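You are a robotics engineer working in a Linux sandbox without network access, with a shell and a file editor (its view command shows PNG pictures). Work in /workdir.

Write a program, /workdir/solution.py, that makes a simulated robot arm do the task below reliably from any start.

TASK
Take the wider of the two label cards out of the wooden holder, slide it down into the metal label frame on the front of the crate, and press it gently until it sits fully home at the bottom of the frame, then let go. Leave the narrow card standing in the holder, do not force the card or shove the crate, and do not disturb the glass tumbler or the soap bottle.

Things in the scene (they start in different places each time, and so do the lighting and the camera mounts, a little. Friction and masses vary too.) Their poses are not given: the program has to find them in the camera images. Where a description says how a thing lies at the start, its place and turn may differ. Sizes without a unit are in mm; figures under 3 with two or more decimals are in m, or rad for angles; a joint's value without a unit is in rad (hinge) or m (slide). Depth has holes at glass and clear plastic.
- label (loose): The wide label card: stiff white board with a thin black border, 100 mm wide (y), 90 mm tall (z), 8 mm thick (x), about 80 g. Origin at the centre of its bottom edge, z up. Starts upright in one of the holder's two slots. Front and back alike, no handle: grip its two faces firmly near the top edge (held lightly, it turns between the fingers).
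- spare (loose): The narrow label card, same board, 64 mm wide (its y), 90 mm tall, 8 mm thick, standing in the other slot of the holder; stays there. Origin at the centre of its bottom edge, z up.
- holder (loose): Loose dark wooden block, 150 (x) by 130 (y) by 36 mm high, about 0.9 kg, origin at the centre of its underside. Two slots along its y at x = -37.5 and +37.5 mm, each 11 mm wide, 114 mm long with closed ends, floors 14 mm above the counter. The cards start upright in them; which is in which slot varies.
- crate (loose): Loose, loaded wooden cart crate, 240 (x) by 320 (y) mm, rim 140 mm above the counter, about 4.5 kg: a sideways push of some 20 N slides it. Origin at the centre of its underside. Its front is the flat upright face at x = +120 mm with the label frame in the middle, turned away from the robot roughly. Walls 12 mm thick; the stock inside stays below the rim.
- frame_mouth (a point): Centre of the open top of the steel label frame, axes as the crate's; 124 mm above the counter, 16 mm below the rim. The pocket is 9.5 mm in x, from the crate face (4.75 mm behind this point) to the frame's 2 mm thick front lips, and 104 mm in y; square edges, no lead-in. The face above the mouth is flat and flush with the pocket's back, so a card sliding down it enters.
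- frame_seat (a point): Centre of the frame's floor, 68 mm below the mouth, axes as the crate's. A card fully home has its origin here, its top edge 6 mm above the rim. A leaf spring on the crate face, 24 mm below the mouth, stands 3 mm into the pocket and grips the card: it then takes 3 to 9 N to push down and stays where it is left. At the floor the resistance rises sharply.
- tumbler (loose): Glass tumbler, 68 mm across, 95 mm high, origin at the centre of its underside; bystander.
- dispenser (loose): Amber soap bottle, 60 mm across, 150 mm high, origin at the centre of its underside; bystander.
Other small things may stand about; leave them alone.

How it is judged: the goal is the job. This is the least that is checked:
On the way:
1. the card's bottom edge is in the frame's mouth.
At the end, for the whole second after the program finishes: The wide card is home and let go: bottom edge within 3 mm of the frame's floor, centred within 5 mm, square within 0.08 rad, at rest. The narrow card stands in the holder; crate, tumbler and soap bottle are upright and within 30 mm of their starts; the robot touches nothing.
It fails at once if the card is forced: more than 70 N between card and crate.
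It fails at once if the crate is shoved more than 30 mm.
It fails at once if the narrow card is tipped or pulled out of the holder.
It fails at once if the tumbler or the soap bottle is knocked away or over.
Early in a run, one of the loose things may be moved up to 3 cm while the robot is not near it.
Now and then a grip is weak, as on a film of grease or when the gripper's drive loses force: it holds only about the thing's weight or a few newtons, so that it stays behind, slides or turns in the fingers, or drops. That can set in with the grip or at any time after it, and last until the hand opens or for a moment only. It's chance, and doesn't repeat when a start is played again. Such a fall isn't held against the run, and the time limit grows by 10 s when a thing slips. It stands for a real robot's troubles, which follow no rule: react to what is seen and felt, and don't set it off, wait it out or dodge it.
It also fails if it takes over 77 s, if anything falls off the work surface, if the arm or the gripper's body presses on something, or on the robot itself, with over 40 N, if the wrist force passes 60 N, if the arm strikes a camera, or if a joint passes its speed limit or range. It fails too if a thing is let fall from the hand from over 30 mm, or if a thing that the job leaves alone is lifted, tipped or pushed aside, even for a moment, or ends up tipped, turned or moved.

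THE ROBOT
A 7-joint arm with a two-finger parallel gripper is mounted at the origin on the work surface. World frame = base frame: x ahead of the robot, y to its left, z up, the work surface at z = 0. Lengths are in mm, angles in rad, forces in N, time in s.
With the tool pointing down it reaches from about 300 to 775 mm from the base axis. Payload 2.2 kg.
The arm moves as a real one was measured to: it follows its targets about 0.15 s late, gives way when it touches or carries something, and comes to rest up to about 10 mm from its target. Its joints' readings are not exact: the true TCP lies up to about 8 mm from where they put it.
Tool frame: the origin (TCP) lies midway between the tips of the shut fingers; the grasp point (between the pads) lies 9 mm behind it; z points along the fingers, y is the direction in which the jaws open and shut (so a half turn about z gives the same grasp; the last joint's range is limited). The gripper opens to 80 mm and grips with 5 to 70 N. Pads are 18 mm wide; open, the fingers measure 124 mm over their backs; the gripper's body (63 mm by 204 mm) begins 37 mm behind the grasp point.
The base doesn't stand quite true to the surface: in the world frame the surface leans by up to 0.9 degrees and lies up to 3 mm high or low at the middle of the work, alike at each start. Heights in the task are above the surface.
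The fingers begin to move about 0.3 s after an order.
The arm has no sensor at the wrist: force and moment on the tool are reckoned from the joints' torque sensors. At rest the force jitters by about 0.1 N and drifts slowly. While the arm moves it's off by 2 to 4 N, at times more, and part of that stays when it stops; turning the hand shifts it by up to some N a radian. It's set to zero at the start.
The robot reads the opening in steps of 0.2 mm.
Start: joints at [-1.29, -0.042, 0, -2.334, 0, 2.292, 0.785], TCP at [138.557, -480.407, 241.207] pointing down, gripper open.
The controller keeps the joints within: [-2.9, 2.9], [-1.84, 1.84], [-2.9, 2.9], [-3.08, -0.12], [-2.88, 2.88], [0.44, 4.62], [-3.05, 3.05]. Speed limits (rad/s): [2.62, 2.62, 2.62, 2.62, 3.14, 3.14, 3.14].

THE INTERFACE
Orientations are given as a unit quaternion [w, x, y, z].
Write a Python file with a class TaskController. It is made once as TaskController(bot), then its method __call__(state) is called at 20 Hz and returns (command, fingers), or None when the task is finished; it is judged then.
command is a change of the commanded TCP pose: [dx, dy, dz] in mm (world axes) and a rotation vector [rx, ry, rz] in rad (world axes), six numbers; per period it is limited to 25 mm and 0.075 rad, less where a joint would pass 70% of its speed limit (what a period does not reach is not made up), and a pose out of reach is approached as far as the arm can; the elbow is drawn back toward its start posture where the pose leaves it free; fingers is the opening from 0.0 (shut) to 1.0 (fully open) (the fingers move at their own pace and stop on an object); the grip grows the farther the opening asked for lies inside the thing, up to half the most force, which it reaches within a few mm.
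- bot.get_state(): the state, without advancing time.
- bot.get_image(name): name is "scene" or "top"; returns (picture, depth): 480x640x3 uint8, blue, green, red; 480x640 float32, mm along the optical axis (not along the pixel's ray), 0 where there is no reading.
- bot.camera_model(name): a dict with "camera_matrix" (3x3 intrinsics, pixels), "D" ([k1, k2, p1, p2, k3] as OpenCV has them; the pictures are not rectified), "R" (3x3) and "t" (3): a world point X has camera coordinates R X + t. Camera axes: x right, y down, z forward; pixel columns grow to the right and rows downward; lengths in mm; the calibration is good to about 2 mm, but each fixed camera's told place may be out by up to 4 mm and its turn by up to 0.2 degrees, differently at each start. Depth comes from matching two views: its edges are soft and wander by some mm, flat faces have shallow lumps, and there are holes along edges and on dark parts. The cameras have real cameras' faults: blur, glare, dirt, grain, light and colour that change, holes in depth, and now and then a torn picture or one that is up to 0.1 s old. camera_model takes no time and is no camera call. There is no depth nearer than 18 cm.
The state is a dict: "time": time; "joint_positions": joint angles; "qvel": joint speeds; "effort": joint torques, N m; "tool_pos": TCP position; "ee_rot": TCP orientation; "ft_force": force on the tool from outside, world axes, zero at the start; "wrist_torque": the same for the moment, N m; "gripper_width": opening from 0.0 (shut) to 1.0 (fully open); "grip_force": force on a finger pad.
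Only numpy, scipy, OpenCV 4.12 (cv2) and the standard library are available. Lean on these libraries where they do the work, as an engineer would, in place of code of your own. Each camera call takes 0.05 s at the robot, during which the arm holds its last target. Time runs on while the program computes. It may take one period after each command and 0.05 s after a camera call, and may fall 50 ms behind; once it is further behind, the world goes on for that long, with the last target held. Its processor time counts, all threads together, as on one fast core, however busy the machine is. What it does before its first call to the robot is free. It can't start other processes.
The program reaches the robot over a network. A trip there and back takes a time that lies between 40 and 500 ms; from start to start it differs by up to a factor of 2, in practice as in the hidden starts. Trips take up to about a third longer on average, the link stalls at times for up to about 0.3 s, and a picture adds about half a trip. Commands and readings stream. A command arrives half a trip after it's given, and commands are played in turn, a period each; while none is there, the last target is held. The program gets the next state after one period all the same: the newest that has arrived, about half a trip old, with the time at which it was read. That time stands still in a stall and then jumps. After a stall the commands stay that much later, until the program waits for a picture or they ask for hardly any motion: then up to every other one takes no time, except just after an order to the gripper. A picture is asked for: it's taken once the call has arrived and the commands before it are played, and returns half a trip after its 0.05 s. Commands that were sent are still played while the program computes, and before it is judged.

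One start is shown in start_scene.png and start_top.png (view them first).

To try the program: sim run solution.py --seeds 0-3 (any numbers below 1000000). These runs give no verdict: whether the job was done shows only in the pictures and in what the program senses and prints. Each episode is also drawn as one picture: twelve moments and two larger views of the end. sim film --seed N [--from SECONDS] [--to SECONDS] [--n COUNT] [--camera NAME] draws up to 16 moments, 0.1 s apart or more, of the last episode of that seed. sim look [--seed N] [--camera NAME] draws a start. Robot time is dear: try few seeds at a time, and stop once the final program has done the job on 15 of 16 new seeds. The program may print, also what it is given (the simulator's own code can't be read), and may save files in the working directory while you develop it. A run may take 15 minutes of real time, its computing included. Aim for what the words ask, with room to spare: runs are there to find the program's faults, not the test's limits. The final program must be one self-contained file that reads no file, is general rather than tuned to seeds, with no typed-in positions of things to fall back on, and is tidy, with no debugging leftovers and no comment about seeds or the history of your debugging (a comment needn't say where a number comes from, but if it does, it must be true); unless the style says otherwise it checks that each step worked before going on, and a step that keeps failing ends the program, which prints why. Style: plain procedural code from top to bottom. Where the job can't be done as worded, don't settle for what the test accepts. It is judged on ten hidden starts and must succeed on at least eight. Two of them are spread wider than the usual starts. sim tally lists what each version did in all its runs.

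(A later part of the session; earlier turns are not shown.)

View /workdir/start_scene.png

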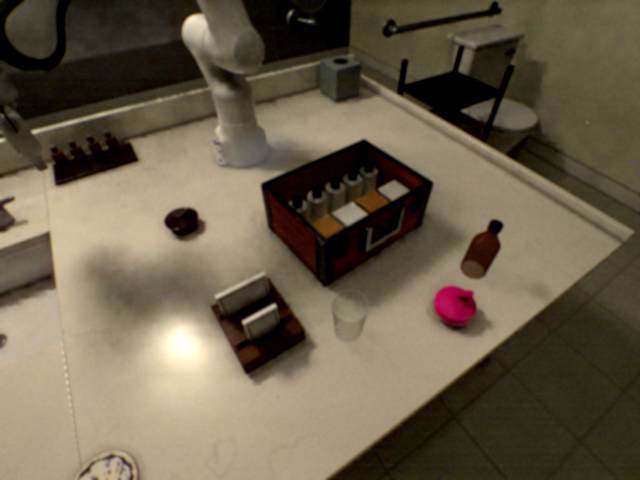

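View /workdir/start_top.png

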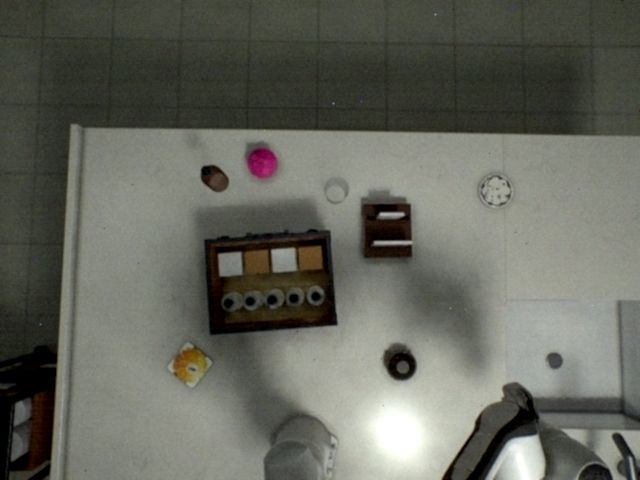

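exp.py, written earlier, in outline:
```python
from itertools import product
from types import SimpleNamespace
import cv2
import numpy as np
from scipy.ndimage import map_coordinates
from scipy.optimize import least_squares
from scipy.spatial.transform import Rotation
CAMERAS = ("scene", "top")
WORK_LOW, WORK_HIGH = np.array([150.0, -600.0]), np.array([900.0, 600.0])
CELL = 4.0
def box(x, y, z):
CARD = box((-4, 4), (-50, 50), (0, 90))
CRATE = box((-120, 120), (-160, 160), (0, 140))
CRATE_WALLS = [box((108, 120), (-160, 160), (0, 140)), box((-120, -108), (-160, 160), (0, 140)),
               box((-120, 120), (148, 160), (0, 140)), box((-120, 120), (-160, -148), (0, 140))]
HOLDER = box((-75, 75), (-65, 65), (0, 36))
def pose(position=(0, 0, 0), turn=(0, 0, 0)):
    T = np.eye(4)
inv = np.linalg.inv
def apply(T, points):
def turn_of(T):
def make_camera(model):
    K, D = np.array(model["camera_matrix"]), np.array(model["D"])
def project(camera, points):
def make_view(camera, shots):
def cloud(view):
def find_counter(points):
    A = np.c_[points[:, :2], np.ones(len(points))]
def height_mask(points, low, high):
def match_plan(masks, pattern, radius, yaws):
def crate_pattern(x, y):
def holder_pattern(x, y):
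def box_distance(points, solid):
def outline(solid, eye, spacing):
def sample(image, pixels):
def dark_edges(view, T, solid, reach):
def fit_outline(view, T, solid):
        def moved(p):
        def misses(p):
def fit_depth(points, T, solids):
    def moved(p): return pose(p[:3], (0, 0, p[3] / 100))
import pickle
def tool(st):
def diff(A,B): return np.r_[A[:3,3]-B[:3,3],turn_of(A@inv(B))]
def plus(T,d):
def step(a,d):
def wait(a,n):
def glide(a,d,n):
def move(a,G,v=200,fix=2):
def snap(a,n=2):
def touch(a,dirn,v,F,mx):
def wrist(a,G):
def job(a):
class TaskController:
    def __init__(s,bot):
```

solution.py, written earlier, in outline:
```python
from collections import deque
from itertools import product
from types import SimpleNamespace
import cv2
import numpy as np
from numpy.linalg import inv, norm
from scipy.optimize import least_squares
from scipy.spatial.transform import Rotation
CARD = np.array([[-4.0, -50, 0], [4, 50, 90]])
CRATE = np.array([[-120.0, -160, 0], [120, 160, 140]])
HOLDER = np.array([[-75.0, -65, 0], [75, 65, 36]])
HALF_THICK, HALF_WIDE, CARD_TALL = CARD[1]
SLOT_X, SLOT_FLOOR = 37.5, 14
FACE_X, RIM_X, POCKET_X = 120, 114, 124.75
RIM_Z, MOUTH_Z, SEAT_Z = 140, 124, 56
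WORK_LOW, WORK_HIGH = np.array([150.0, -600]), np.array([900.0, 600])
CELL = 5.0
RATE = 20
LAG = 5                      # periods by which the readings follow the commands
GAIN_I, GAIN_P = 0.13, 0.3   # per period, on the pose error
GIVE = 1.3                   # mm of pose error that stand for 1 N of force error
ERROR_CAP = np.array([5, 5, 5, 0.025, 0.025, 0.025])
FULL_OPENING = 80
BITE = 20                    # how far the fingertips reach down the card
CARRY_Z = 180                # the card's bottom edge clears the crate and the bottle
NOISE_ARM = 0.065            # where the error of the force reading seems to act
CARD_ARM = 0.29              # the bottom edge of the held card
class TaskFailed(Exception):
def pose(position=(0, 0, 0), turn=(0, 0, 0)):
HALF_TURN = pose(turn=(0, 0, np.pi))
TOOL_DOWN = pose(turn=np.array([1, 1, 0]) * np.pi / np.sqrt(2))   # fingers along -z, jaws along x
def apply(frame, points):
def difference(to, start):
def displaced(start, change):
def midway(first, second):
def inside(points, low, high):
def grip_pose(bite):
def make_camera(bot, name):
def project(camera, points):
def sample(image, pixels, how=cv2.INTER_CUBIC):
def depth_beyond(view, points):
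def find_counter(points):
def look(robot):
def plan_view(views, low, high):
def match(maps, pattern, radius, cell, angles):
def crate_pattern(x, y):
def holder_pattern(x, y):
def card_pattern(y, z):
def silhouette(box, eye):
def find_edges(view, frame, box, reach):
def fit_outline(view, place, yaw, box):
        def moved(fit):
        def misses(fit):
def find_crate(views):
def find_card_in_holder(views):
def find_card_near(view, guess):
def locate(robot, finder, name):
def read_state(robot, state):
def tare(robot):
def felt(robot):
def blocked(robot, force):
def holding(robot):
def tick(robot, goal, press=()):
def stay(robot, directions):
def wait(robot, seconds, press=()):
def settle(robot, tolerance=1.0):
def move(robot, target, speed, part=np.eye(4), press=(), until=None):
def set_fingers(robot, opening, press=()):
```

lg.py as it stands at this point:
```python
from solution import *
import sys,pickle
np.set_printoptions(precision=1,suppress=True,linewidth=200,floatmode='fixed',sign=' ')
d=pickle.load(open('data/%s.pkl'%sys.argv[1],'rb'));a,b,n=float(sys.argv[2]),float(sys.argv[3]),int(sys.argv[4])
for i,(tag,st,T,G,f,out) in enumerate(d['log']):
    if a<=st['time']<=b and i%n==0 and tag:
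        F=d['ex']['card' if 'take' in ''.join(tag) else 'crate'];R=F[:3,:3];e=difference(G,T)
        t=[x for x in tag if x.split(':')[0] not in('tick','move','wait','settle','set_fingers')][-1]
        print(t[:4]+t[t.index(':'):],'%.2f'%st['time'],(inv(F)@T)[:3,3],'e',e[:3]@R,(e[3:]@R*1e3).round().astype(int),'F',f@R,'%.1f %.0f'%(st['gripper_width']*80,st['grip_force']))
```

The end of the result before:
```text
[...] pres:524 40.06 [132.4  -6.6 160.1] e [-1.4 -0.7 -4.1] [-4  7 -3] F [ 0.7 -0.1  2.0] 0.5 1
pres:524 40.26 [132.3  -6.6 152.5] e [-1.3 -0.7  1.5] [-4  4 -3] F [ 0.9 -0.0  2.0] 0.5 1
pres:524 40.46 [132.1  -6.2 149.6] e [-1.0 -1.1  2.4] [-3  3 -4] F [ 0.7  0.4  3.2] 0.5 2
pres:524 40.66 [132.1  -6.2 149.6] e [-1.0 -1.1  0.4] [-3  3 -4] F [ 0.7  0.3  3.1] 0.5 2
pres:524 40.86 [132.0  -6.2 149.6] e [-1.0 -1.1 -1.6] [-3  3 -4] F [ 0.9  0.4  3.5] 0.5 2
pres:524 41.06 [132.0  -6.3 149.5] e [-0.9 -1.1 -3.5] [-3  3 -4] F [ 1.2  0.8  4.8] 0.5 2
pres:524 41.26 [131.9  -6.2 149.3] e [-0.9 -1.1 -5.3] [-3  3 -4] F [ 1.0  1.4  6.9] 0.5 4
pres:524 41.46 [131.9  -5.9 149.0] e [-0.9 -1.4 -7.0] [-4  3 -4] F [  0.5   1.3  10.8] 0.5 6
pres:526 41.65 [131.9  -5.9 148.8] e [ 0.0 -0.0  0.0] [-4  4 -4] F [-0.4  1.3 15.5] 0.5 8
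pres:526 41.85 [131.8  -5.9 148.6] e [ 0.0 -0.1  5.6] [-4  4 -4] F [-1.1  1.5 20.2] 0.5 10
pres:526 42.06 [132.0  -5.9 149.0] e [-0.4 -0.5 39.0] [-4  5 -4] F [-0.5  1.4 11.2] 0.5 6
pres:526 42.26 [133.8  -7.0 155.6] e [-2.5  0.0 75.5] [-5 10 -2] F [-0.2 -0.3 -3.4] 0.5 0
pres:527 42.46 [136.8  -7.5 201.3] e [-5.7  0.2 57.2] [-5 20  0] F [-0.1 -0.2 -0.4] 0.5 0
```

```bash
cd /workdir; cat > idn.py <<'E'
from solution import *
import pickle
np.set_printoptions(precision=3,suppress=True,linewidth=200)
DH=[(0,333,0),(0,0,-1),(0,316,1),(82.5,0,1),(-82.5,384,-1),(0,0,1),(88,0,1)]
def frames(q):
    T=np.eye(4);o=[]
    for (a,d,al),x in zip(DH,q):
        T=T@pose((a,0,0),(al*np.pi/2,0,0))@pose((0,0,d),(0,0,x));o.append(T)
    return o
def jac(q,p):
    return np.array([np.r_[np.cross(T[:3,2],p-T[:3,3]),T[:3,2]] for T in frames(q)]).T
def series():
    d=pickle.load(open('data/run0_445.pkl','rb'));c=d['log'][0][2];L=[]
    for tag,st,T,G,f,out in d['log'][:-1]:
        c=displaced(c,out[0]);L.append((st,T,c))
    import exp
    e=pickle.load(open('data/exp0.pkl','rb'))['log']
    return L,[(a[1],exp.tool(a[1]),b[2]) for a,b in zip(e,e[1:])]
if __name__=='__main__':
  S=series()
  st,T,_=S[0][300];print(inv(frames(st['joint_positions'])[-1])@T)
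  W=np.array([1,1,1,250,250,250])
  for L in S:
   q=np.array([s['joint_positions'] for s,_,_ in L]);t=np.array([s['time'] for s,_,_ in L])
   for lag in(2,3,4,5):
    A=[];b=[]
    s=np.zeros(7)
    for i in range(8,len(L)-1):
        s=np.clip(s+(q[i]-q[i-1])/.0007,-1,1)
        v=(q[i+1]-q[i-1])/.1
        if abs(t[i+1]-t[i-6]-.35)>.02 or (abs(v)>.008).sum()<5: continue
        J=jac(q[i],L[i][1][:3,3])*W[:,None]
        A.append(np.c_[J*s,J*v,J]);b.append(difference(L[i-lag][2],L[i][1])*W)
    A=np.vstack(A);b=np.concatenate(b);x=least_squares(lambda x:A@x-b,np.zeros(21),loss='soft_l1').x
    print(lag,len(b)//6,np.median(abs(A@x-b)),x[:7]*1e3,x[7:14],x[14:]*1e3)
  L=S[0];q=np.array([s['joint_positions'] for s,_,_ in L])
  for i in range(len(L)):
    if 23.2<L[i][0]['time']<26.6 and i%2: 
        J=jac(q[i],L[i][1][:3,3]);print('%.2f'%L[i][0]['time'],((q[i]-q[i-2])*1e3).round(1),(np.linalg.pinv(J)@difference(L[i-3][2],L[i][1])*1e3).round(1))
E
python3 idn.py
```

```text
[[  0.707   0.707   0.      0.   ]
 [ -0.707   0.707  -0.     -0.   ]
 [ -0.      0.      1.    219.2  ]
 [  0.      0.      0.      1.   ]]
2 186 2.0721346455891547 [ 0.941  3.435 -1.26   0.712  6.194  4.22   8.289] [0.136 0.192 0.243 0.183 0.29  0.276 0.27 ] [-8.949 -0.107 13.241  1.11  -9.152  4.266  4.742]
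3 186 1.9322015704318058 [0.945 3.241 0.29  0.656 7.52  4.553 9.569] [0.093 0.155 0.177 0.146 0.239 0.233 0.223] [-8.203 -0.491 12.875  1.304 -8.883  3.383  4.343]
4 186 1.7304263053964557 [ 1.009  3.172  1.558  0.661  8.977  4.973 10.797] [0.05  0.115 0.111 0.105 0.186 0.187 0.175] [-7.465 -0.744 12.154  1.486 -8.408  2.643  3.733]
5 186 1.5359695596158662 [ 0.863  3.175  2.35   0.638 10.826  5.445 12.111] [0.007 0.074 0.047 0.064 0.133 0.142 0.125] [-5.635 -1.435 10.17   1.12  -7.451  2.202  2.963]
2 172 1.7992749789978078 [-418.193    0.719   -3.454   -0.994    2.301    4.699    7.08 ] [0.136 0.215 0.182 0.203 0.358 0.276 0.225] [405.977  -6.85   12.321  -6.082  -5.278   7.669   0.019]
3 172 1.589508515817574 [-613.427    1.198   -1.288   -0.512    3.505    4.783    8.283] [0.089 0.174 0.112 0.16  0.316 0.233 0.175] [601.881  -6.229  12.288  -5.241  -4.733   7.942  -0.52 ]
4 172 1.489007564334058 [-660.425    1.768   -0.153   -0.007    5.706    4.839   10.084] [0.046 0.125 0.047 0.112 0.253 0.183 0.122] [649.244  -5.589  11.666  -4.34   -4.499   8.098  -0.708]
5 172 1.5023499375401572 [-725.345    2.128    0.368    0.317    7.651    5.361   11.637] [-0.002  0.078 -0.01   0.065  0.186  0.134  0.07 ] [715.255  -5.51   10.49   -4.098  -4.309   7.693  -0.626]
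23.21 [ 0.  -0.2 -0.   0.  -0.7 -0.2  0.5] [  7.4 -21.5  -7.5  -9.8 -21.6 -22.7  27.7]
23.31 [ 0.  -0.9 -0.  -0.  -0.7 -0.8  2. ] [  7.8 -23.5  -7.5 -13.1 -21.7 -20.8  29. ]
23.40 [-0.  -1.3  0.   0.  -0.7 -1.2  2.5] [  8.  -24.9  -7.5 -16.3 -21.8 -18.4  29.3]
23.51 [-0.  -1.7 -0.  -0.5 -0.8 -1.   2.9] [  8.  -24.7  -7.2 -19.4 -21.5 -14.6  28. ]
23.60 [ 0.  -1.3  0.  -2.2 -0.4 -0.   1.7] [  8.2 -20.9  -6.8 -23.4 -21.1  -5.2  26.3]
23.70 [-0.  -0.2 -0.  -5.  -0.1 -0.   0.7] [  8.5 -15.7  -6.5 -25.2 -20.6   7.3  24.6]
23.81 [ 0.  0.  0. -9.  0.  0.  0.] [  9.  -10.   -6.2 -21.9 -20.1  20.5  23.4]
23.90 [ 0.  -0.   0.  -7.5 -0.   0.   0. ] [  9.3  -5.5  -6.  -16.4 -19.7  32.1  22.7]
24.01 [ 0.   0.  -0.  -5.9  0.   5.1 -0. ] [  9.7  -1.9  -5.8 -10.  -19.4  37.7  22.3]
24.11 [-0.   0.   0.  -2.5 -0.   9.3  0. ] [ 10.2  -0.1  -5.3  -9.9 -18.9  40.5  21.9]
24.21 [ 0.   0.1  0.  -2.4  0.  10.1  0. ] [ 10.5   2.4  -4.8  -7.3 -18.7  38.   21.6]
24.31 [ 0.1  0.9 -0.  -1.6 -0.   8.2  0. ] [ 10.6   5.4  -4.5  -2.6 -18.7  33.   21.3]
24.41 [ 0.5  2.1 -0.  -0.  -0.   5.7  0. ] [ 10.5   7.5  -4.4   1.9 -18.7  27.3  20.8]
24.51 [ 0.7  2.2  0.  -0.   0.   3.9 -0. ] [ 10.2   8.2  -4.4   5.2 -18.5  22.8  20.3]
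24.61 [ 0.6  1.5 -0.   0.  -0.   2.3  0. ] [  9.8   8.8  -4.4   8.3 -18.2  19.1  19.7]
24.71 [ 0.3  0.5  0.  -0.   0.   1.   0. ] [  9.4   9.9  -4.4  11.4 -17.9  16.3  19.1]
24.81 [ 0.   0.   0.   0.3 -0.   0.3 -0. ] [  9.2  11.5  -4.3  14.2 -17.7  14.3  18.6]
24.91 [ 0.   0.1 -0.   1.   0.  -0.  -0. ] [  9.   13.2  -4.1  16.3 -17.5  12.5  18. ]
25.01 [-0.   0.6  0.   1.7 -0.  -0.  -0. ] [  8.9  14.4  -4.   17.4 -17.2  10.9  17.4]
25.11 [-0.   1.4  0.   2.  -0.  -0.   0. ] [  8.7  14.7  -3.8  17.6 -17.    9.3  16.9]
25.21 [ 0.   1.9 -0.   1.9  0.   0.   0. ] [  8.6  14.1  -3.7  17.3 -16.7   7.6  16.3]
25.30 [ 0.   1.7  0.   1.5 -0.  -0.  -0. ] [  8.5  11.8  -3.5  15.1 -16.4   6.6  15.8]
25.40 [ 0.1  1.  -0.   0.6 -0.  -0.   0. ] [  8.4   8.6  -3.2  11.6 -15.8   6.2  15.2]
25.51 [ 0.4  0.1  0.   0.   0.  -0.  -0. ] [  8.1   5.9  -3.    8.4 -15.2   5.9  14.7]
25.61 [ 0.5 -0.  -0.  -0.  -0.   0.   0. ] [  7.8   2.3  -2.8   3.8 -14.5   6.1  14.2]
25.71 [ 0.5  0.  -0.   0.  -0.   0.  -0. ] [  7.5  -1.8  -2.7  -1.8 -13.6   6.6  13.7]
25.80 [ 0.4 -0.  -0.  -0.  -0.  -0.   0. ] [  7.2  -6.6  -2.5  -8.3 -12.7   7.5  13.2]
25.91 [ 0.3 -0.   0.  -0.8  0.  -0.   0. ] [  6.9 -11.9  -2.2 -14.9 -11.7   8.7  12.7]
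26.01 [ 0.3  0.  -0.  -2.2  0.   0.   0. ] [  6.6 -17.9  -1.9 -21.  -10.6  10.2  12.3]
26.11 [ 0.3  0.   0.  -2.7 -0.  -0.  -0. ] [  6.3 -24.5  -1.6 -26.8  -9.4  12.   11.8]
26.21 [ 0.3 -0.3 -0.  -2.5  0.  -0.   0. ] [  6.  -31.4  -1.3 -32.7  -8.1  14.2  11.4]
26.31 [ 0.3 -2.9  0.  -4.   0.   0.  -0. ] [  5.7 -36.3  -0.9 -37.3  -6.7  16.5  11.1]
26.41 [ 0.3 -6.4 -0.  -6.1  0.   0.  -0. ] [  5.4 -37.6  -0.5 -39.7  -5.3  19.1  10.7]
26.51 [ 0.3 -8.5 -0.  -7.8  0.   0.   0. ] [  5.1 -35.7  -0.1 -39.8  -3.9  21.9  10.4]
```

```bash
cd /workdir; cat > idn2.py <<'E'
from idn import *
S=series();W=np.array([1e3,1e3,1e3,250,250,250]);U=np.array([1e-3]*3+[1]*3)
rng=[[(0,9.5),(11,20.6),(21.7,26.5),(36.5,39.4)],[(0,10.6),(13,24.2),(27,32.3)]]
for lag in(0,1,2):
  R=[]
  for L,rg in zip(S,rng):
    q=np.array([s['joint_positions'] for s,_,_ in L]);t=np.array([s['time'] for s,_,_ in L])
    for i in range(8,len(L)-1):
        if abs(t[i+1]-t[i-6]-.35)>.02 or not any(a<t[i]<b for a,b in rg): continue
        R.append((jac(q[i],L[i][1][:3,3])*U[:,None],(q[i+1]-q[i-1])/(t[i+1]-t[i-1]),difference(L[i-lag][2],L[i][1])*U))
  J,v,e=map(np.array,zip(*R));Jt=J.transpose(0,2,1)
  Kq=np.array([40,30,50,25,35,25,10.]);D=Jt@np.diag([37]*3+[2]*3)@J+np.diag([4,6,5,5,3,2,1])
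  for kx in (400,750,1000):
    K=Jt@np.diag([kx]*3+[15]*3)@J+np.diag(Kq)
    tau=(K@np.linalg.pinv(J)@e[...,None]-D@v[...,None])[...,0]
    print(lag,kx,' | '.join('%.2f %.2f (%.2f)'%(np.median(tau[v[:,j]>.01,j]),np.median(tau[v[:,j]<-.01,j]),np.mean([np.median(abs(x-np.median(x))) for x in(tau[v[:,j]>.01,j],tau[v[:,j]<-.01,j])])) for j in range(7)))
    if lag==1 and kx==750:
        im=np.full((800,1600,3),255,'u1')
        for j in range(7):
            o=np.array([j%4*400+200,j//4*400+200]);cv2.line(im,o-(190,0),o+(190,0),(0,0,0));cv2.line(im,o-(0,150),o+(0,150),(0,0,0))
            for a,b in zip(v[:,j],tau[:,j]): cv2.circle(im,(o+(np.clip(a*900,-195,195),-b*50)).astype(int),1,(255,0,0))
        cv2.imwrite('o.png',im)
E
python3 idn2.py
```

View /workdir/o.png

```text
0 400 0.28 -0.47 (0.24) | 0.71 -2.05 (0.82) | 12.76 0.74 (1.42) | 1.55 -0.77 (1.08) | 0.63 -1.48 (0.34) | 1.30 -1.23 (0.29) | 0.83 -0.91 (0.55)
0 750 0.80 -1.17 (0.49) | 0.93 -2.69 (1.19) | 24.48 0.87 (2.72) | 3.37 -1.32 (1.89) | 0.72 -0.88 (0.53) | 1.44 -0.97 (0.37) | 0.83 -0.91 (0.55)
0 1000 1.15 -1.67 (0.72) | 0.90 -3.19 (1.52) | 33.03 0.97 (3.61) | 4.62 -1.65 (2.49) | 0.78 -0.32 (0.85) | 1.47 -0.76 (0.63) | 0.83 -0.91 (0.55)
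1 400 0.28 -0.42 (0.23) | 0.61 -1.97 (0.66) | 8.85 0.74 (1.13) | 1.50 -0.57 (0.86) | 0.63 -1.43 (0.31) | 1.28 -1.15 (0.25) | 0.76 -0.82 (0.47)
1 750 0.78 -1.06 (0.49) | 0.74 -2.68 (1.02) | 18.12 0.87 (2.21) | 3.09 -1.12 (1.64) | 0.72 -0.89 (0.47) | 1.46 -0.95 (0.34) | 0.76 -0.82 (0.47)
1 1000 1.13 -1.51 (0.72) | 0.74 -3.28 (1.36) | 24.89 0.97 (2.99) | 4.18 -1.41 (2.18) | 0.79 -0.43 (0.72) | 1.49 -0.75 (0.55) | 0.76 -0.82 (0.47)
2 400 0.27 -0.35 (0.22) | 0.42 -1.92 (0.52) | 4.87 0.73 (0.72) | 1.35 -0.33 (0.61) | 0.61 -1.31 (0.28) | 1.26 -1.09 (0.19) | 0.67 -0.72 (0.37)
2 750 0.76 -0.91 (0.48) | 0.54 -2.67 (0.85) | 11.72 0.87 (1.65) | 2.67 -0.86 (1.31) | 0.71 -0.94 (0.38) | 1.47 -0.93 (0.32) | 0.67 -0.72 (0.37)
2 1000 1.11 -1.30 (0.72) | 0.54 -3.33 (1.17) | 16.87 0.97 (2.32) | 3.86 -1.15 (1.91) | 0.79 -0.60 (0.59) | 1.52 -0.79 (0.48) | 0.67 -0.72 (0.37)
```

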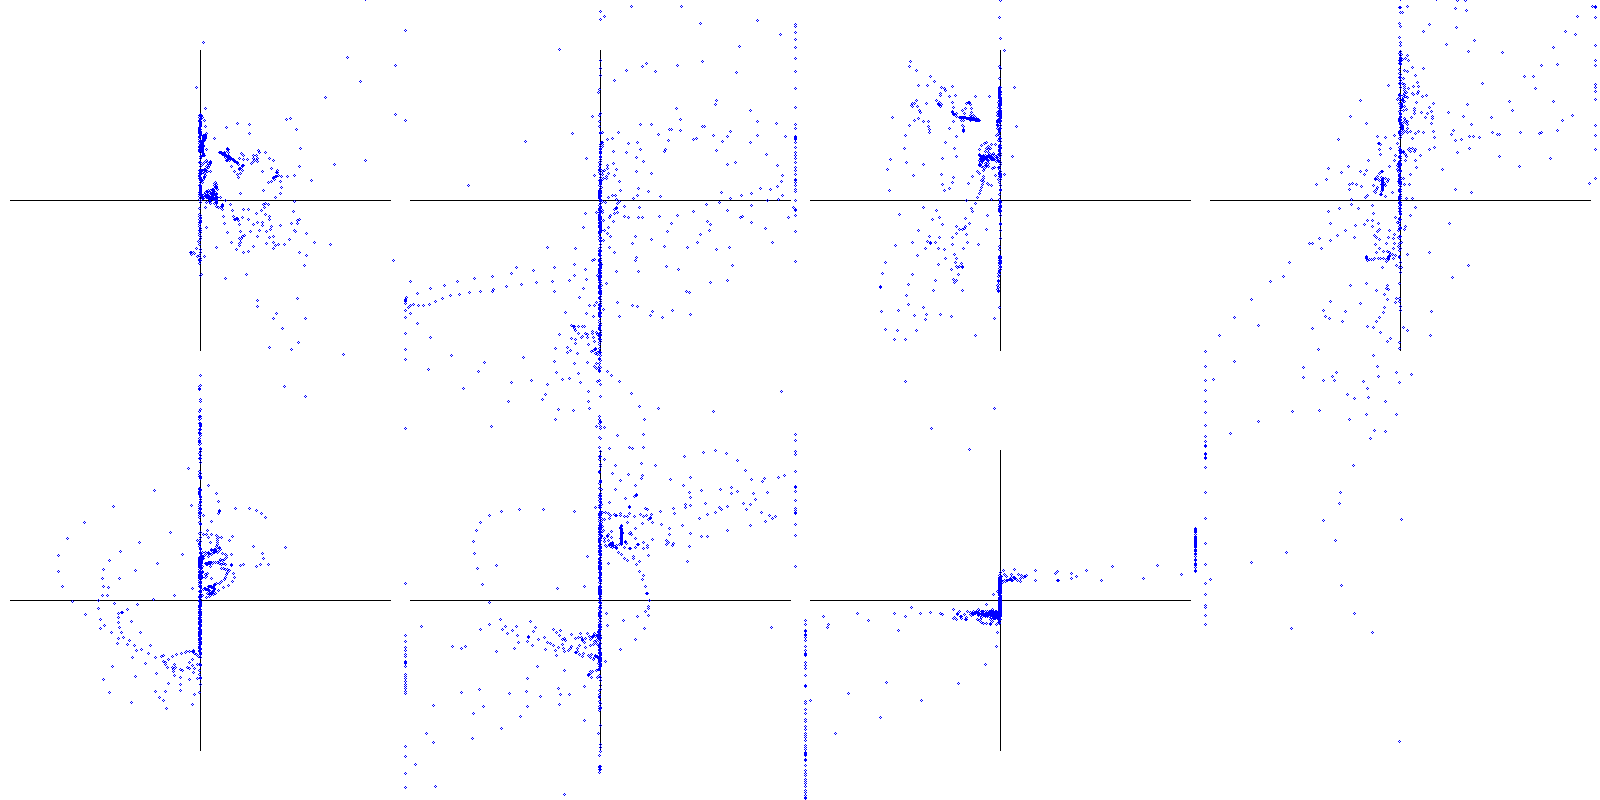

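```bash
cd /workdir; cat > idn3.py <<'E'
from idn import *
W=np.array([1e3,1e3,1e3,250,250,250]);U=np.array([1e-3]*3+[1]*3)
def mass(q):
    F=frames(q);M=np.diag([.2]*4+[.08]*3)
    for k,(m,c,I) in enumerate([(4.9,(0,0,-40),.02),(.65,(0,-30,0),.02),(3.2,(27,39,-66),.03),(3.6,(-53,104,27),.025),(1.2,(-12,41,-38),.02),(1.67,(60,-14,-10),.004),(1.5,(0,0,110),.008)]):
        J=jac(q,apply(F[k],np.array(c,float)))*U[:,None];J[:,k+1:]=0;M=M+m*J[:3].T@J[:3]+I*J[3:].T@J[3:]
    return M
# kx kr kq(7) dx dr dq tf(7) delay mscale bias(7)
P0=np.r_[750,15,40,30,50,25,35,25,10,37,2,1,.8,1.3,.8,1.6,.8,1,.45,1.5,1]
def mats(P,J):
    a=J[:3].T@J[:3];b=J[3:].T@J[3:];e=lambda i:P[:,i,None,None]
    return e(0)*a+e(1)*b+P[:,2:9,None]*np.eye(7), e(9)*a+e(10)*b+e(11)*np.diag([4,6,5,5,3,2,1.])
def sub(q,v,qc,K,D,M,tf,bias,h):
    rhs=(M@v[...,None])[...,0]+h*((K@(qc-q)[...,None])[...,0]+bias);A=M+h*D+h*h*K;v=v.copy()
    for it in range(5):
        for j in range(7):
            r=rhs[:,j]-(A[:,j]*v).sum(1)+A[:,j,j]*v[:,j];v[:,j]=np.sign(r)*np.maximum(abs(r)-h*tf[:,j],0)/A[:,j,j]
    return q+h*v,v
if __name__=='__main__':
  S=series();rng=[[(3.5,9.5),(12,20.6),(23.2,26.5),(36.5,39.4)],[(3.5,10.6),(17,24.2),(28,32.3)]]
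  segs=[]
  for L,rg in zip(S,rng):
    for a,b in rg:
        s=[]
        for i,(st,T,c) in enumerate(L):
            if a<st['time']<b:
                q=st['joint_positions'];J=jac(q,T[:3,3])*U[:,None];Ji=np.linalg.pinv(J)
                gap=st['time']-L[i-1][0]['time']
                s.append((q,st['qvel'],J,mass(q),np.array([q+Ji@(difference(L[i-k][2],T)*U) for k in range(8)]),gap>.3 or not s,abs(gap-.05)<.02))
        segs.append(s)
  def simu(X):
    P=P0*np.exp(X[:,:21]);out=[]
    for s in segs:
        for qm,vm,J,M,qc,reset,ok in s:
            if reset: q=np.tile(qm,(len(X),1));v=np.tile(vm,(len(X),1))
            else:
                K,D=mats(P,J)
                for f in(.75,.25):
                    d=P[:,19]+f;k=d.astype(int);w=(d-k)[:,None]
                    q,v=sub(q,v,qc[k]*(1-w)+qc[k+1]*w,K,D,M*P[:,20,None,None],P[:,12:19],X[:,21:],.025)
            out.append((q-qm)@J.T*W*ok/(1+norm(J[:3]@vm)/.03))
    return np.hstack(out+[X*3,X[:,:1]*100])
  def jf(x):
    r=simu(np.vstack([x+.02*np.eye(28),x-.02*np.eye(28)]));return ((r[:28]-r[28:])/.04).T
  print(np.sqrt(np.mean(simu(np.zeros((1,28)))**2)))
  f=least_squares(lambda x:simu(x[None])[0],np.zeros(28),jf,loss='soft_l1',max_nfev=25)
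  print(np.sqrt(np.mean(f.fun**2)),P0*np.exp(f.x[:21]),f.x[21:]);np.save('model.npy',f.x)
E
time python3 idn3.py
```

```text
1.3861126871762675
0.5513878924128319 [ 747.889    7.648  256.313   51.416 2197.223   39.954   80.69    57.549   11.742    7.214    0.696    1.285    0.945    1.854    9.027    0.934    1.801    1.946    0.334    4.666    0.949] [-0.55   1.402 -0.132 -0.945  0.241 -0.1   -0.051]

real	0m27.525s
user	0m34.360s
sys	0m0.128s
```

```bash
cd /workdir; python3 - <<'E'
from idn import *
L=series()[0]
for st,T,c in L[::30]: print('%.1f'%st['time'],st['joint_positions'],difference(c,T))
E
python3 - <<'E'
s=open('/workdir/idn3.py').read()
s=s.replace("  segs=[]\n","""  import sys
  segs=[];G=float(sys.argv[1]);mode=sys.argv[2]
  def ik(L):
    q=L[0][0]['joint_positions'].copy();q0=q.copy();E=inv(frames(q)[-1])@L[0][1];o=[]
    for _,_,c in L:
        for it in range(3):
            T=frames(q)[-1]@E;J=jac(q,T[:3,3])*U[:,None];Ji=np.linalg.pinv(J)
            q=q+Ji@(difference(c,T)*U)+(it==0)*G*(np.eye(7)-Ji@J)@((q0-q)*(np.eye(7)[2] if mode=='e' else 1))
        o.append(q)
    return o
""").replace("    for a,b in rg:","    Q=ik(L);print(np.array([Q[i][2]-L[i][0]['joint_positions'][2] for i in range(0,len(L),60)]))\n    for a,b in rg:").replace("q+Ji@(difference(L[i-k][2],T)*U)","Q[i-k]").replace("'model.npy'","'model%s%s.npy'%(G,mode)").replace("X*3,","X*5,")
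open('/workdir/idn3.py','w').write(s)
E
export OMP_NUM_THREADS=1; for a in "0.05 a" "0.5 a" "0.1 e" "1 e"; do (python3 idn3.py $a | sed "s/^/$a: /") & done; wait
```

```text
0.0 [-1.29  -0.042  0.    -2.336  0.     2.292  0.785] [ 1.214  0.362 -0.128  0.     0.     0.   ]
3.5 [-0.885  0.29   0.229 -2.004 -0.071  2.3    1.416] [13.842 -7.136 -2.233  0.002  0.045 -0.025]
6.1 [-0.764  0.488  0.114 -1.943 -0.093  2.412  1.459] [-5.243  0.971  4.73  -0.029 -0.012 -0.008]
7.6 [-0.733  0.534  0.077 -1.978 -0.076  2.505  1.456] [ 7.129 -4.451  1.707 -0.003 -0.017  0.013]
9.1 [-0.708  0.536  0.052 -1.969 -0.054  2.496  1.433] [0.877 0.077 1.177 0.016 0.008 0.007]
10.6 [-0.695  0.527  0.037 -1.951 -0.043  2.466  1.423] [-1.818  2.847 21.171  0.015  0.002  0.005]
12.1 [-0.687  0.257  0.036 -1.893 -0.025  2.143  1.415] [ 1.529 21.629  0.527  0.029  0.005  0.1  ]
13.6 [-0.374  0.062  0.285 -2.159 -0.021  2.157  0.493] [ 9.734 86.629  3.525  0.006 -0.029  0.522]
14.9 [-0.014  0.214  0.365 -1.982 -0.091  2.17  -0.306] [ 7.94  -4.04  -2.646 -0.011  0.007  0.036]
17.9 [ 0.122  0.236  0.199 -1.983 -0.045  2.187 -0.398] [  8.691   1.923 -12.183   0.015  -0.029   0.058]
19.5 [ 0.19   0.262  0.123 -1.985 -0.04   2.236 -0.449] [-2.464  2.237  4.71   0.018 -0.006  0.006]
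21.0 [ 0.23   0.269  0.081 -2.005 -0.022  2.264 -0.46 ] [ 3.945  3.162 -4.29   0.023 -0.01   0.008]
22.5 [ 0.19   0.323  0.07  -1.901  0.178  2.213 -0.622] [-1.649 -4.059  3.729 -0.022  0.013  0.009]
24.0 [ 0.19   0.317  0.069 -1.929  0.159  2.21  -0.612] [ 5.608  0.481 -2.517 -0.013 -0.039 -0.012]
25.5 [ 0.193  0.331  0.069 -1.929  0.159  2.254 -0.612] [ 1.744  2.174  0.453 -0.011 -0.009  0.   ]
27.0 [ 0.197  0.297  0.069 -1.973  0.159  2.262 -0.612] [-4.82   1.029  2.562  0.004 -0.013 -0.009]
28.5 [ 0.197  0.319  0.069 -1.987  0.162  2.298 -0.612] [ 1.903  5.937 -2.301  0.022  0.001  0.   ]
30.0 [ 0.184  0.323  0.069 -1.985  0.169  2.298 -0.634] [-2.314 -1.979  2.142  0.017  0.005  0.008]
31.5 [ 0.18   0.317  0.071 -1.994  0.173  2.298 -0.662] [-7.669 -0.297  0.984 -0.001  0.006  0.018]
33.0 [ 0.186  0.339  0.072 -1.996  0.165  2.321 -0.662] [ 2.764  3.59  -3.301 -0.051 -0.012  0.004]
34.5 [ 0.284  0.354  0.023 -1.98  -0.012  2.322 -0.469] [  4.78    1.628 -10.087  -0.016  -0.008  -0.008]
36.0 [ 0.285  0.399  0.023 -1.993 -0.012  2.383 -0.469] [ 2.794  3.095 -3.835  0.003 -0.018 -0.008]
37.5 [ 0.285  0.326  0.022 -1.965 -0.012  2.317 -0.469] [-11.195  -3.066  17.573  -0.005   0.05   -0.008]
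39.0 [ 0.285  0.315  0.02  -1.966 -0.002  2.246 -0.474] [  7.466   6.212 -19.326   0.026  -0.035   0.016]
40.5 [ 0.287  0.398  0.02  -1.99  -0.001  2.381 -0.481] [-1.421  1.447 -5.801  0.006 -0.003 -0.003]
42.0 [ 0.287  0.399  0.02  -1.992 -0.001  2.386 -0.481] [-3.564 -2.714 38.015 -0.005  0.008 -0.016]
1 e: [ 0.001 -0.113 -0.052 -0.027 -0.365 -0.123 -0.071 -0.069 -0.068 -0.071 -0.022 -0.022 -0.021]
1 e: [ 0.003 -0.13  -0.054 -0.031 -0.028 -0.301 -0.117 -0.056 -0.036 -0.033 -0.027]
1 e: 1.538697451316903
1 e: 0.7500917181596937 [749.994  14.745  14.434  40.807  13.848  39.893  12.615  29.863   7.386  33.335   1.256   2.015   1.091   1.687   0.529   0.836   0.749   1.218   0.299   3.808   1.193] [-0.381  0.893 -0.486 -0.522  0.09   0.014  0.117]
0.5 a: [ 0.001 -0.012  0.038  0.21   0.45   0.699  0.757  0.748  0.774  0.792  0.691  0.763  0.694]
0.5 a: [ 0.003 -0.018  0.026  0.054  0.283  0.518  0.711  0.756  0.712  0.77   0.753]
0.5 a: 14.568493401739666
0.5 a: 9.997964180815739 [ 16.334   0.61   74.557 163.835  85.033  50.181  50.248   5.626  15.344  24.846   0.738   2.487   0.426  12.55    0.881   1.525   0.897   1.448   0.124   0.156   0.833] [ 1.559 -1.442 -2.133  0.341  2.289  1.013 -0.38 ]
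0.05 a: [0.001 0.015 0.039 0.167 0.451 0.698 0.762 0.747 0.772 0.792 0.693 0.767 0.692]
0.05 a: [0.003 0.024 0.036 0.053 0.25  0.519 0.709 0.758 0.713 0.765 0.753]
0.05 a: 14.546865204907414
0.05 a: 10.260213776924676 [ 11.447   0.257  87.787 148.162  99.288  48.092  54.105   6.07   14.142  29.523   0.445   2.598   0.318  11.956   0.945   1.373   0.972   1.758   0.137   0.08    0.749] [ 3.062 -0.191 -3.952  0.294  2.711  1.281 -0.38 ]
0.1 e: [ 0.001 -0.087 -0.045 -0.016 -0.27  -0.118 -0.07  -0.067 -0.063 -0.071 -0.043 -0.021 -0.022]
0.1 e: [ 0.003 -0.103 -0.045 -0.029  0.02  -0.221 -0.113 -0.056 -0.037 -0.031 -0.027]
0.1 e: 1.4484432821848454
0.1 e: 0.6726723190240792 [749.671  10.01   12.841  46.6    16.653  29.327  10.31   40.162  10.48   30.059   1.014   1.665   1.048   1.704   0.796   0.753   0.36    1.484   0.334   3.873   1.15 ] [-0.211  1.037 -0.731 -0.616 -0.134 -0.023  0.136]
```

```bash
cd /workdir; export OMP_NUM_THREADS=1; for a in "0.025 e" "0.033 e" "0.042 e"; do (python3 idn3.py $a | sed "s/^/$a: /") & done; wait
```

```text
0.042 e: [ 0.001 -0.018 -0.005  0.006 -0.101 -0.047 -0.04  -0.058 -0.057 -0.069 -0.059 -0.029 -0.023]
0.042 e: [ 0.003 -0.03  -0.008 -0.009  0.038 -0.061 -0.047 -0.036 -0.032 -0.029 -0.026]
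0.042 e: 1.4099831376617837
0.042 e: 0.6332859121574861 [746.43    6.998 102.993  43.033  63.228  37.51   41.479  52.936  18.231  14.361   1.217   1.403   3.954   1.691   1.152   0.901   0.843   1.834   0.463   4.23    1.027] [-0.063  1.319  0.204 -0.865 -0.505 -0.084  0.089]
0.025 e: [ 0.001  0.024  0.037  0.046  0.016  0.06   0.029 -0.02  -0.035 -0.056 -0.06  -0.034 -0.026]
0.025 e: [ 0.003  0.016  0.033  0.025  0.069  0.052  0.054  0.026  0.001 -0.011 -0.017]
0.025 e: 1.4413965590542865
0.025 e: 0.6926859069376051 [748.139  13.856  33.193  42.197  49.537  44.31   14.184  51.703   7.765  16.587   1.19    1.734   1.072   1.695   2.699   0.916   0.339   1.909   0.279   4.049   1.188] [ 0.027  1.287 -2.291 -0.903 -0.134 -0.104  0.029]
0.033 e: [ 0.001  0.003  0.014  0.022 -0.047 -0.003 -0.015 -0.046 -0.051 -0.066 -0.061 -0.032 -0.025]
0.033 e: [ 0.003 -0.008  0.01   0.005  0.05  -0.009 -0.005 -0.013 -0.022 -0.024 -0.024]
0.033 e: 1.4151089906852476
0.033 e: 0.6809706280837983 [745.41    8.644 236.386  41.866 151.09   40.923  51.709  54.17    9.991  13.12    0.839   1.448   3.438   1.683   2.265   0.927   1.163   1.902   0.284   4.25    1.034] [-0.818  1.317 -0.867 -0.909 -0.1   -0.108 -0.007]
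```

```bash
cd /workdir; cat > tune.py <<'E'
from idn3 import *
from itertools import product
Pm=np.r_[750,9,40,42,50,40,40,50,10,16,1.1,1.5,1.0,1.7,.9,.9,.85,1.85,.3,4.2,1.1]
q0=np.array([.28,.3,.02,-1.98,0,2.28,-.47]);J=jac(q0,apply(frames(q0)[-1],np.array([0,0,219.])))*U[:,None];Ji=np.linalg.pinv(J);M=mass(q0)
cfg=list(product((0,.7,.9),(.0005,.002),(0,.1,.25,.5),(.06,.1,.14),(0,.3,.6),(5,6,7)))
sc=[(.75,4.2),(1,4.2),(1.25,4.2),(1,6)]
C=np.array([c+s for c in cfg for s in sc]);N=len(C);ar=np.arange(N)
P=np.tile(Pm,(N,1));P[:,12:19]*=C[:,6:7];K,D=mats(P,J);comp=J@inv(K[0])*Pm[12:19]
path=[np.zeros(6)]
for d,n,w in [((0,0,-30,0,0,0),12,14),((0,0,-10,0,0,0),20,4),((15,0,12,140,30,0),16,10),((0,0,-15,0,0,0),10,12),((-10,0,0,0,0,0),22,6),((0,0,-15,0,0,0),25,6),((0,-10,0,0,0,0),25,10),((0,0,-40,0,0,0),40,10),((0,0,32,0,0,0),21,30)]:
    path+=[path[-1]+np.array(d)*1e-3*(i+1)/n for i in range(n)];path+=[path[-1]]*w
path=np.array(path)
q=np.zeros((N,7));v=q.copy();s=q.copy();cm=[np.zeros((N,6))]*10;pe=cm[0];E=[]
for i in range(1,len(path)):
    e=path[np.maximum(i-C[:,5].astype(int),0)]-q@J.T;E.append(norm(e[:,:3]+np.cross(e[:,3:],[0,0,-.07]),axis=1)*1e3)
    e=np.clip(e,-ERROR_CAP*U,ERROR_CAP*U);ff=path[i]-path[i-1];fb=C[:,3:4]*e+C[:,4:5]*(e-pe);pe=e
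    s2=np.clip(s+(ff/C[:,1:2]+C[:,2:3]*C[:,3:4]*e/.001)@Ji.T,-1,1)
    cm=[cm[0]+ff+fb+C[:,:1]*((s2-s)@comp.T)]+cm[:9];s=s2;A=np.array(cm)
    for f in(.75,.25):
        d=C[:,7]+f-1;k=d.astype(int);w=(d-k)[:,None]
        q,v=sub(q,v,(A[k,ar]*(1-w)+A[k+1,ar]*w)@Ji.T,K,D,M[None]*1.1,P[:,12:19],0,.025)
E=np.array(E)[25:];r=np.sqrt((E**2).mean(0)).reshape(-1,4);m=E.max(0).reshape(-1,4)
for i in list(np.argsort(r.mean(1))[:12])+[cfg.index(c) for c in[(0,.002,0,.14,.3,5),(0,.002,0,.14,.6,6),(.9,.0005,0,.1,.3,6)]]: print(cfg[i],r[i],m[i])
E
OMP_NUM_THREADS=1 python3 tune.py
```

```text
(0.9, 0.0005, 0.5, 0.06, 0.3, 6) [1.077 0.72  1.122 1.785] [3.31  1.883 3.477 4.846]
(0.9, 0.0005, 0.5, 0.06, 0.6, 7) [1.404 0.855 1.068 1.446] [4.162 2.698 2.956 3.538]
(0.9, 0.0005, 0.25, 0.06, 0.6, 7) [1.424 0.854 1.09  1.439] [4.359 2.759 2.947 3.518]
(0.9, 0.0005, 0.1, 0.06, 0.6, 7) [1.401 0.861 1.096 1.493] [4.254 2.843 2.97  3.519]
(0.7, 0.0005, 0.1, 0.06, 0.6, 7) [0.867 0.955 1.493 1.541] [2.725 2.631 4.089 3.837]
(0.9, 0.002, 0.5, 0.06, 0.3, 7) [1.416 0.974 1.228 1.245] [5.015 2.8   3.047 2.928]
(0.7, 0.0005, 0.25, 0.06, 0.6, 7) [0.884 0.947 1.513 1.527] [2.629 2.615 4.091 3.852]
(0.7, 0.0005, 0.5, 0.06, 0.6, 7) [0.899 0.943 1.513 1.516] [2.636 2.598 4.079 3.856]
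(0.9, 0.0005, 0, 0.06, 0.6, 7) [1.419 0.88  1.096 1.476] [4.325 2.883 3.032 3.519]
(0.9, 0.0005, 0.25, 0.06, 0.3, 6) [1.171 0.736 1.124 1.854] [3.515 1.9   3.482 4.844]
(0.9, 0.0005, 0.5, 0.06, 0.6, 6) [1.008 0.785 1.034 2.096] [2.852 2.096 3.378 5.392]
(0.7, 0.002, 0.25, 0.06, 0.6, 7) [0.89  0.982 1.469 1.585] [2.746 2.681 4.138 3.776]
(0, 0.002, 0, 0.14, 0.3, 5) [2.304 2.906 3.285 4.533] [ 5.393  7.248  8.51  10.056]
(0, 0.002, 0, 0.14, 0.6, 6) [1.825 2.274 2.662 3.913] [5.214 6.855 8.161 8.409]
(0.9, 0.0005, 0, 0.1, 0.3, 6) [1.348 1.064 1.154 2.431] [4.299 2.543 3.439 6.221]
```

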